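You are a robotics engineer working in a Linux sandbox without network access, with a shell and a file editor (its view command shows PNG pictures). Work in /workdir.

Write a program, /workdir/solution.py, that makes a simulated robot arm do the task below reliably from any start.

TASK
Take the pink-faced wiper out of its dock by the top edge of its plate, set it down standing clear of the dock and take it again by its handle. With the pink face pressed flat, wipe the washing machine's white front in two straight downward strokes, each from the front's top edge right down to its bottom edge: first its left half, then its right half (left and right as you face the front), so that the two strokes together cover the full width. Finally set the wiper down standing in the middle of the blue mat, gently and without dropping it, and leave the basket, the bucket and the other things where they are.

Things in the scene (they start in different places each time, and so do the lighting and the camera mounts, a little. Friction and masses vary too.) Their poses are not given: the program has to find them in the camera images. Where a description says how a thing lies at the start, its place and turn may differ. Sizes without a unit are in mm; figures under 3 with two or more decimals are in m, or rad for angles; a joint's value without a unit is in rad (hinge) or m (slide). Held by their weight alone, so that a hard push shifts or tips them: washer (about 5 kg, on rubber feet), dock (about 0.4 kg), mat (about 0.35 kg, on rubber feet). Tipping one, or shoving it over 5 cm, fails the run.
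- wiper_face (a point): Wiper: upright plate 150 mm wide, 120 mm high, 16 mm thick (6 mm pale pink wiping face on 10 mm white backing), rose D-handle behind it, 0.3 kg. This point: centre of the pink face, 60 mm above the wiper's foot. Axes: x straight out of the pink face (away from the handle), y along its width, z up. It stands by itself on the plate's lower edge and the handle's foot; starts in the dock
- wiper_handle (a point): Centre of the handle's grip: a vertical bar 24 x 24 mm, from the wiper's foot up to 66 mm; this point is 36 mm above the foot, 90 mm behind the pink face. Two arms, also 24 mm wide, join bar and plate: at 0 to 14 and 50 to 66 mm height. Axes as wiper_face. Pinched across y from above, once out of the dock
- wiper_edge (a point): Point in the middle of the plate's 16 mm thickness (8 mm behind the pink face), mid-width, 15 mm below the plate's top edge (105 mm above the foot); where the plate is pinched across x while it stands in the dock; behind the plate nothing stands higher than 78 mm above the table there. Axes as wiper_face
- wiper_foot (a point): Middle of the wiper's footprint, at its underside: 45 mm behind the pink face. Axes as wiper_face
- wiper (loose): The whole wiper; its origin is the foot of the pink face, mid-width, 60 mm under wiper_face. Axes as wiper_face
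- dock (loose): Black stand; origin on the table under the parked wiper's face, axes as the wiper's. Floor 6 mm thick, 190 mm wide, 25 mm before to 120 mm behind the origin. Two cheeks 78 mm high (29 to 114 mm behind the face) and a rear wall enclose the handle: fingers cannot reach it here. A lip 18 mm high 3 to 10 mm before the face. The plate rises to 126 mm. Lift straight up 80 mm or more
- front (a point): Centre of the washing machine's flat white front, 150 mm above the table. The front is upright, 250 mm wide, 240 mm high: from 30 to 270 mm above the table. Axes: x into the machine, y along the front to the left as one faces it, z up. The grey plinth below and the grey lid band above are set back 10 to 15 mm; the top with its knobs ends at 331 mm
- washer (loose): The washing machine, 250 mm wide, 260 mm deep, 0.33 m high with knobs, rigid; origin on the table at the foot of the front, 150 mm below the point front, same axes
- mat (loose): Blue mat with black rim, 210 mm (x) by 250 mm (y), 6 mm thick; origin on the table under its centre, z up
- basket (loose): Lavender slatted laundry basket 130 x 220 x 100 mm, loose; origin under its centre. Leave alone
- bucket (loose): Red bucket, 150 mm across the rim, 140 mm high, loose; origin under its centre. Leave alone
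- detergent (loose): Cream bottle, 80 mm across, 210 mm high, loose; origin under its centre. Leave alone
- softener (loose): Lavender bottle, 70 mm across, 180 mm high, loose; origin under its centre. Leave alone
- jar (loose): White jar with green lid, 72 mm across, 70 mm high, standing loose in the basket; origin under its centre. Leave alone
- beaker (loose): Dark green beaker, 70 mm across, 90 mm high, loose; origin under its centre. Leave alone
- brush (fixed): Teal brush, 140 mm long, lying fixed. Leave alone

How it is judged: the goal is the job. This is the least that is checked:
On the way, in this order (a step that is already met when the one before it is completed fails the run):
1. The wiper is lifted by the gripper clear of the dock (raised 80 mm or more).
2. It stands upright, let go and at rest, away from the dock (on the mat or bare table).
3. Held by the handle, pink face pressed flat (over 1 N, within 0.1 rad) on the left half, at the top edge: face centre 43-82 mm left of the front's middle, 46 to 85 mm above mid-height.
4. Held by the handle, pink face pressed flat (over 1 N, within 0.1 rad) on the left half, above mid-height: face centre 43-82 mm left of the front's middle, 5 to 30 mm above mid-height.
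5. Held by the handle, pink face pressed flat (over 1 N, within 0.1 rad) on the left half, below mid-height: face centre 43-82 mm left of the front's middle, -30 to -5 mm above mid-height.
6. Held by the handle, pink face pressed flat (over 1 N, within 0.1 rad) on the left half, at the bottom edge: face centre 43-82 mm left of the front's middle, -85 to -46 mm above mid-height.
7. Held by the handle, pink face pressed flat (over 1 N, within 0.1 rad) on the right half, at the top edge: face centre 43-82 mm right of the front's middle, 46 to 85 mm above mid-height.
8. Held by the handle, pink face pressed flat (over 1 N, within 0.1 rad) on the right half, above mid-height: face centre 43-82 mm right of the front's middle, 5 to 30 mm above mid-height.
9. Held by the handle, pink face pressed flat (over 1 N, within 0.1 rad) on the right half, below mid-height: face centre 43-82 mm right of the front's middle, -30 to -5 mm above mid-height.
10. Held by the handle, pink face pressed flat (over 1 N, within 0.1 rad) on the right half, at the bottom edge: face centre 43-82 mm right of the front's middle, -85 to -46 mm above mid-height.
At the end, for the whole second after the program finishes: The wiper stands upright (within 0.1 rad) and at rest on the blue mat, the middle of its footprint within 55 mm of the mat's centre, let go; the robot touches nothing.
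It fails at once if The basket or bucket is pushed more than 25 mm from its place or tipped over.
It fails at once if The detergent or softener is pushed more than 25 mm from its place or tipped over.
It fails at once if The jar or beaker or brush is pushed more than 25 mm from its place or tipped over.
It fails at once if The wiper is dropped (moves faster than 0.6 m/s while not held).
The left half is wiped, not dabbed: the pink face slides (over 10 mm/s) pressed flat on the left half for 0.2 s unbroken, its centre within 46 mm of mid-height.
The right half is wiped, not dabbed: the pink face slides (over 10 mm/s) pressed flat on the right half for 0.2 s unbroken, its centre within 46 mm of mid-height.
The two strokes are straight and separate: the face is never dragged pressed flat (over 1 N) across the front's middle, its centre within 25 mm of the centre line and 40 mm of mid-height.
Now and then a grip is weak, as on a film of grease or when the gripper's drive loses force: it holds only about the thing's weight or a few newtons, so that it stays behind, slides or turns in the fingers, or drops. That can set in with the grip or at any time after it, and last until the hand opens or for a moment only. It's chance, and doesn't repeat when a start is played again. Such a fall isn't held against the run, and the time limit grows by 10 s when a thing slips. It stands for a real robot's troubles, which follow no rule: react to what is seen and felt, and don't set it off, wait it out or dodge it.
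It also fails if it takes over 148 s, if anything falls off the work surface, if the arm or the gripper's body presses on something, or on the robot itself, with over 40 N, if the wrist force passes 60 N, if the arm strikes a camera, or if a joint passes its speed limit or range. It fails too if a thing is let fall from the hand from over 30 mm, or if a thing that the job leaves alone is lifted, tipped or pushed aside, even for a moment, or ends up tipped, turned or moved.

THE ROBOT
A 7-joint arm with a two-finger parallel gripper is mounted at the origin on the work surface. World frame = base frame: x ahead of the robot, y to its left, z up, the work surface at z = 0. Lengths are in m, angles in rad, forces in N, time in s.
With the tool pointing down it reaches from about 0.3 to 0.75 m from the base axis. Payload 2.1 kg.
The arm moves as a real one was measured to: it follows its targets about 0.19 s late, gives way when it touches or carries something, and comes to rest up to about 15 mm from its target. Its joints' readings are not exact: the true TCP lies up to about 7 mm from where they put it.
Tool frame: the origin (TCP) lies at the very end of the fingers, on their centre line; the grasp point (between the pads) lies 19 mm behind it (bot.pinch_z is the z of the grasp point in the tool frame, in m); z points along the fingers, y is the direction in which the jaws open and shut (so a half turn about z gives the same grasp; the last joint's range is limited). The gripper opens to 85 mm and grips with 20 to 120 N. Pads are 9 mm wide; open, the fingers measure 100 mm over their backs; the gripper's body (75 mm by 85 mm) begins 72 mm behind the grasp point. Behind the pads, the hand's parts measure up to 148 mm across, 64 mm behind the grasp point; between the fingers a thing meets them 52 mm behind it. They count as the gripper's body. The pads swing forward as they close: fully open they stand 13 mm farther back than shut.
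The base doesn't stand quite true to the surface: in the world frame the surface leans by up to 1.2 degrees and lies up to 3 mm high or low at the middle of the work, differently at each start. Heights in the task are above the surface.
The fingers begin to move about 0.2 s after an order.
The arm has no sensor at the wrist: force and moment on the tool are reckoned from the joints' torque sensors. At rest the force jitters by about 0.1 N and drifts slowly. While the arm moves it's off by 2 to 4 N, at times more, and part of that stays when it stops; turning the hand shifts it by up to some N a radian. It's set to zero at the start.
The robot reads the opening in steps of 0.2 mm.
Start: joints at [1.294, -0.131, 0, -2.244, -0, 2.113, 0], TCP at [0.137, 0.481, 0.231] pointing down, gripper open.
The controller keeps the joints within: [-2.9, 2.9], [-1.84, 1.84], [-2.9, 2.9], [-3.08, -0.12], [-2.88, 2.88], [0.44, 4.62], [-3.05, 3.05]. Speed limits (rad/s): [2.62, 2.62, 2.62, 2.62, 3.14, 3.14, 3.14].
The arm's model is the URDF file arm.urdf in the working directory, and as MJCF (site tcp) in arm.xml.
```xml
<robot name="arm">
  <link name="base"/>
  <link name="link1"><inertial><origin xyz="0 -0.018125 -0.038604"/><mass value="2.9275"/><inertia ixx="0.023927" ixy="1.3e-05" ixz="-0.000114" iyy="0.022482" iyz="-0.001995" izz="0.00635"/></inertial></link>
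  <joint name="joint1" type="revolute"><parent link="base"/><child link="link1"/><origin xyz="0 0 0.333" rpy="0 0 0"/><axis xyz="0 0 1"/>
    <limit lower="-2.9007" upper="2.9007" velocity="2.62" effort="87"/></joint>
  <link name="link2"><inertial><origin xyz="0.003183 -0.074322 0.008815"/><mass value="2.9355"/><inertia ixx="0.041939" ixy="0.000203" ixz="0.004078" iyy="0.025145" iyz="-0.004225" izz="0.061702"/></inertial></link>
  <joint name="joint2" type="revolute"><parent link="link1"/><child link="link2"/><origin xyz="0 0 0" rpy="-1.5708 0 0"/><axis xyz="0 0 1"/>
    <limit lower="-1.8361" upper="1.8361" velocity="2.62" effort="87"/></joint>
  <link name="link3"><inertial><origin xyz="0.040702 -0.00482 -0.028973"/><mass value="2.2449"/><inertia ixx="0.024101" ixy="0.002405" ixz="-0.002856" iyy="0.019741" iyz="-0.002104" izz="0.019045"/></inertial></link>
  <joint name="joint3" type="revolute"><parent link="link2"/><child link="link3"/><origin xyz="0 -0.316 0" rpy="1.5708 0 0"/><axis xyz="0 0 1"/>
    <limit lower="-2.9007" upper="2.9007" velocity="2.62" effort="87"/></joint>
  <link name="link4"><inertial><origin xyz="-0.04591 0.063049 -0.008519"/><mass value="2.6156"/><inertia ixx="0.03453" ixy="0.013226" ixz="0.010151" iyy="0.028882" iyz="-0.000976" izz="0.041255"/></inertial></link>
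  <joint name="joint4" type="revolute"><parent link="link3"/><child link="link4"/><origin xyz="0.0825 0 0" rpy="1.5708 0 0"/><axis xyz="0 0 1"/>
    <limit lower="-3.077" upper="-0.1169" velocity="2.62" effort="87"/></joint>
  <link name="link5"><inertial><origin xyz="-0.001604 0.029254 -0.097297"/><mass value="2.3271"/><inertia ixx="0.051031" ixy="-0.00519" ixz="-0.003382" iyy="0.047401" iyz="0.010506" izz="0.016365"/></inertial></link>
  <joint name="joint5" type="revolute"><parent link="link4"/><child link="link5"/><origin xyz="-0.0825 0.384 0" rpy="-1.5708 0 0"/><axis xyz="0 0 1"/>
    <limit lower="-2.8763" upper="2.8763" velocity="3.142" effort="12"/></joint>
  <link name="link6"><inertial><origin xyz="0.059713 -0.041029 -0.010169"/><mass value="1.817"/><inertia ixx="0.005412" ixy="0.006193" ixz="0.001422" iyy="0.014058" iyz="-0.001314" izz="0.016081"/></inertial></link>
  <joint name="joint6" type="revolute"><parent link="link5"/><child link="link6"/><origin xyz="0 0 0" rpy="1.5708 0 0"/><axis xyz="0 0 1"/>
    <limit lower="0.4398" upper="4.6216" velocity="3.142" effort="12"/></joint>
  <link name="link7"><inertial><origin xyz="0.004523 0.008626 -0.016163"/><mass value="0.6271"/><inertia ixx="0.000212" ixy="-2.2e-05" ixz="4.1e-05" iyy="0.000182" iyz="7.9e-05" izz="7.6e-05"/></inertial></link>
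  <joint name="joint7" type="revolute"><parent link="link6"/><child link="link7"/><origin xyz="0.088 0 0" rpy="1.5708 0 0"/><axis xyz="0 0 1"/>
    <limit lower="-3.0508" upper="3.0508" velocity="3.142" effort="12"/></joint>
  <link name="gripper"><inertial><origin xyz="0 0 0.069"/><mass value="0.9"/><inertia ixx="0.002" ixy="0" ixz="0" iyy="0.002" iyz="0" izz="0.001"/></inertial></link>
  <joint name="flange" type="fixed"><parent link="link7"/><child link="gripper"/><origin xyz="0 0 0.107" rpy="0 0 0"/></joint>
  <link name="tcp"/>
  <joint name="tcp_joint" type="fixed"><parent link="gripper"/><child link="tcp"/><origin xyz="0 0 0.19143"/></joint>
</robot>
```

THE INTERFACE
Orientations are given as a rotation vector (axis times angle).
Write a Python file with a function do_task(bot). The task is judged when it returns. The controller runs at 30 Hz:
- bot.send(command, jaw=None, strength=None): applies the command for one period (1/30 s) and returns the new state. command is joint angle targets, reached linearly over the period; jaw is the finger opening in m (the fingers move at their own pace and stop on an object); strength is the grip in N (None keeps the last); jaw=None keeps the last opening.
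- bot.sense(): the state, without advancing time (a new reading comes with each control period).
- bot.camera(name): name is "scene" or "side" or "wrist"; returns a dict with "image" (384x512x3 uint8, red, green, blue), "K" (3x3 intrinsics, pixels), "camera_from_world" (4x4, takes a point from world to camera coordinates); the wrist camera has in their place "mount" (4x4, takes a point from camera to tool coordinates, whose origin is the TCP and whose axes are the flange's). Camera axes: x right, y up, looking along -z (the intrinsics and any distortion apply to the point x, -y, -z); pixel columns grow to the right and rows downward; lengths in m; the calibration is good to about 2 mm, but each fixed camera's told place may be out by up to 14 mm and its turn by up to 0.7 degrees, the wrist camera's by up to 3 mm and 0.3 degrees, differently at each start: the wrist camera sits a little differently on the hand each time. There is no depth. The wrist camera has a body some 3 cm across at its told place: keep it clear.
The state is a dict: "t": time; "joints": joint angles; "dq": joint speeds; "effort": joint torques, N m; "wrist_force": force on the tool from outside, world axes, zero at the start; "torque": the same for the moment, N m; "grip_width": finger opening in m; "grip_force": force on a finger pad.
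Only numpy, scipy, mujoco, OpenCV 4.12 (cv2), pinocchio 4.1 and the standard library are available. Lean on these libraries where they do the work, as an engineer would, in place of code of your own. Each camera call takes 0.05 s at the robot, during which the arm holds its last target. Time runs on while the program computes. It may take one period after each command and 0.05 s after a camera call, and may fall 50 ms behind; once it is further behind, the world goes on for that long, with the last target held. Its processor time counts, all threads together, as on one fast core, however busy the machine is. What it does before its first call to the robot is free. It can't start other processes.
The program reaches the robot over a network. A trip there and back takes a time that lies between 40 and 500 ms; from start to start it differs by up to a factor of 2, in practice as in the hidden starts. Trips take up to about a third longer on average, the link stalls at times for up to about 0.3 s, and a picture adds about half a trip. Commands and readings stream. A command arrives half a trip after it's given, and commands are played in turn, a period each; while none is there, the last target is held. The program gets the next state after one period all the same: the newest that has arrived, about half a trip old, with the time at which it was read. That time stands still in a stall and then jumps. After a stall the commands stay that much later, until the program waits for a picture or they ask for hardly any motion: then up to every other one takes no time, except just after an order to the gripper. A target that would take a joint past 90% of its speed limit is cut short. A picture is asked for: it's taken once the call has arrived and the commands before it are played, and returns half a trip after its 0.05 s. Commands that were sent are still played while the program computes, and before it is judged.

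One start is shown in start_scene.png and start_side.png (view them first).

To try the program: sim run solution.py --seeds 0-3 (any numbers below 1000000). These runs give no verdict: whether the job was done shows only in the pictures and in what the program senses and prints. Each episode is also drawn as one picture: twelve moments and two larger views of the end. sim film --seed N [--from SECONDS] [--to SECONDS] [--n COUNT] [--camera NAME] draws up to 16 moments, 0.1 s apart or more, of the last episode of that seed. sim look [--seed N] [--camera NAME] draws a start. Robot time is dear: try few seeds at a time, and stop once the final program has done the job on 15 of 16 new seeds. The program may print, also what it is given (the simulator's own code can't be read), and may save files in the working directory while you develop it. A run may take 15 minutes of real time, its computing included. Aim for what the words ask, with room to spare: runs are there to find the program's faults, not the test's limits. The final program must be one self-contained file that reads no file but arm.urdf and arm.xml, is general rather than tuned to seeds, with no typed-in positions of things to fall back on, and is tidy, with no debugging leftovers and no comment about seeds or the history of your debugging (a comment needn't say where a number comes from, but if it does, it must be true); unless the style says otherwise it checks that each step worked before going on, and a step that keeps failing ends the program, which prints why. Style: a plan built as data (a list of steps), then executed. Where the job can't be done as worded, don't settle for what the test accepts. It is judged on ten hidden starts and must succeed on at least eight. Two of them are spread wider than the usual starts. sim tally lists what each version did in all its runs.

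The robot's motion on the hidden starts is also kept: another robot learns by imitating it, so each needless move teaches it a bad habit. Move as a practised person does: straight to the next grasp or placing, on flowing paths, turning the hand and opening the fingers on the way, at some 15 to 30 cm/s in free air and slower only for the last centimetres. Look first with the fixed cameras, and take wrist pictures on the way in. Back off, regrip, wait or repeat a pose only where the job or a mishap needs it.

View /workdir/start_scene.png

View /workdir/start_side.png

```bash
cd /workdir; ls -la; cat arm.xml; sim --help; nproc; python3 -V
```

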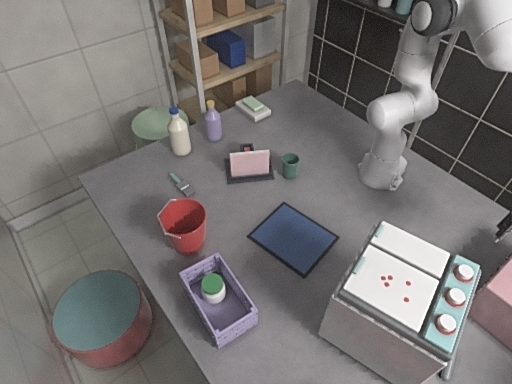

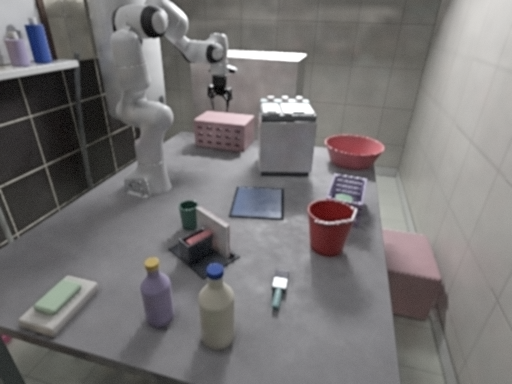

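```text
total 556
drwxr-xr-x  3 agent agent   4096 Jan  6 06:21 .
drwxr-xr-x 23 root  root    4096 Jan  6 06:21 ..
-rw-r--r--  1 agent agent   3549 Jan  1  1970 arm.urdf
-rw-r--r--  1 agent agent   2519 Jan  1  1970 arm.xml
drwxr-xr-x  2 agent agent   4096 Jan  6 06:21 pics
-rw-r--r--  1 agent agent 295748 Jan  1  1970 start_scene.png
-rw-r--r--  1 agent agent 247576 Jan  1  1970 start_side.png
<mujoco model="arm">
  <compiler angle="radian" eulerseq="XYZ"/>
  <worldbody>
    <body name="link1" pos="0 0 0.333" euler="0 0 0">
      <joint name="joint1" axis="0 0 1" range="-2.9007 2.9007" armature="0.175"/>
      <inertial pos="0 -0.018125 -0.038604" mass="2.9275" fullinertia="0.023927 0.022482 0.00635 1.3e-05 -0.000114 -0.001995"/>
      <body name="link2" pos="0 0 0" euler="-1.5708 0 0">
        <joint name="joint2" axis="0 0 1" range="-1.8361 1.8361" armature="0.14"/>
        <inertial pos="0.003183 -0.074322 0.008815" mass="2.9355" fullinertia="0.041939 0.025145 0.061702 0.000203 0.004078 -0.004225"/>
        <body name="link3" pos="0 -0.316 0" euler="1.5708 0 0">
          <joint name="joint3" axis="0 0 1" range="-2.9007 2.9007" armature="0.111"/>
          <inertial pos="0.040702 -0.00482 -0.028973" mass="2.2449" fullinertia="0.024101 0.019741 0.019045 0.002405 -0.002856 -0.002104"/>
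          <body name="link4" pos="0.0825 0 0" euler="1.5708 0 0">
            <joint name="joint4" axis="0 0 1" range="-3.077 -0.1169" armature="0.136"/>
            <inertial pos="-0.04591 0.063049 -0.008519" mass="2.6156" fullinertia="0.03453 0.028882 0.041255 0.013226 0.010151 -0.000976"/>
            <body name="link5" pos="-0.0825 0.384 0" euler="-1.5708 0 0">
              <joint name="joint5" axis="0 0 1" range="-2.8763 2.8763" armature="0.0451"/>
              <inertial pos="-0.001604 0.029254 -0.097297" mass="2.3271" fullinertia="0.051031 0.047401 0.016365 -0.00519 -0.003382 0.010506"/>
              <body name="link6" pos="0 0 0" euler="1.5708 0 0">
                <joint name="joint6" axis="0 0 1" range="0.4398 4.6216" armature="0.0313"/>
                <inertial pos="0.059713 -0.041029 -0.010169" mass="1.817" fullinertia="0.005412 0.014058 0.016081 0.006193 0.001422 -0.001314"/>
                <body name="link7" pos="0.088 0 0" euler="1.5708 0 0">
                  <joint name="joint7" axis="0 0 1" range="-3.0508 3.0508" armature="0.0281"/>
                  <inertial pos="0.004523 0.008626 -0.016163" mass="0.6271" fullinertia="0.000212 0.000182 7.6e-05 -2.2e-05 4.1e-05 7.9e-05"/>
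                  <body name="gripper" pos="0 0 0.107" euler="0 0 0">
                    <inertial pos="0 0 0.069" mass="0.9" diaginertia="0.002 0.002 0.001"/>
                    <site name="tcp" pos="0 0 0.19143"/>
                  </body>
                </body>
              </body>
            </body>
          </body>
        </body>
      </body>
    </body>
  </worldbody>
</mujoco>usage: sim [-h] {run,look,film,tally} ...

positional arguments:
  {run,look,film,tally}

options:
  -h, --help            show this help message and exit
4
Python 3.13.15
```

```bash
cd /workdir; sim run --help; sim look --help; sim film --help; sim tally --help; ls pics; for s in 0 1 2 3; do sim look --seed $s; done; sim look --seed 0 --camera wrist; ls pics; python3 -c "import matplotlib; print(matplotlib.__version__)"; pip list 2>/dev/null
```

```text
usage: sim run [-h] [--seeds SEEDS] [--film] program

positional arguments:
  program

options:
  -h, --help     show this help message and exit
  --seeds SEEDS
  --film
usage: sim look [-h] [--seed SEED] [--camera CAMERA]

options:
  -h, --help       show this help message and exit
  --seed SEED
  --camera CAMERA
usage: sim film [-h] [--seed SEED] [--from START] [--to STOP] [--n N]
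                [--camera CAMERA]

options:
  -h, --help       show this help message and exit
  --seed SEED
  --from START
  --to STOP
  --n N
  --camera CAMERA
usage: sim tally [-h] [program]

positional arguments:
  program

options:
  -h, --help  show this help message and exit
picture: /workdir/pics/look_1.png
picture: /workdir/pics/look_2.png
picture: /workdir/pics/look_3.png
picture: /workdir/pics/look_4.png
picture: /workdir/pics/look_5.png
look_1.png
look_2.png
look_3.png
look_4.png
look_5.png
Traceback (most recent call last):
  File "<string>", line 1, in <module>
    import matplotlib; print(matplotlib.__version__)
    ^^^^^^^^^^^^^^^^^
ModuleNotFoundError: No module named 'matplotlib'
```

View /workdir/pics/look_1.png

View /workdir/pics/look_2.png

View /workdir/pics/look_5.png

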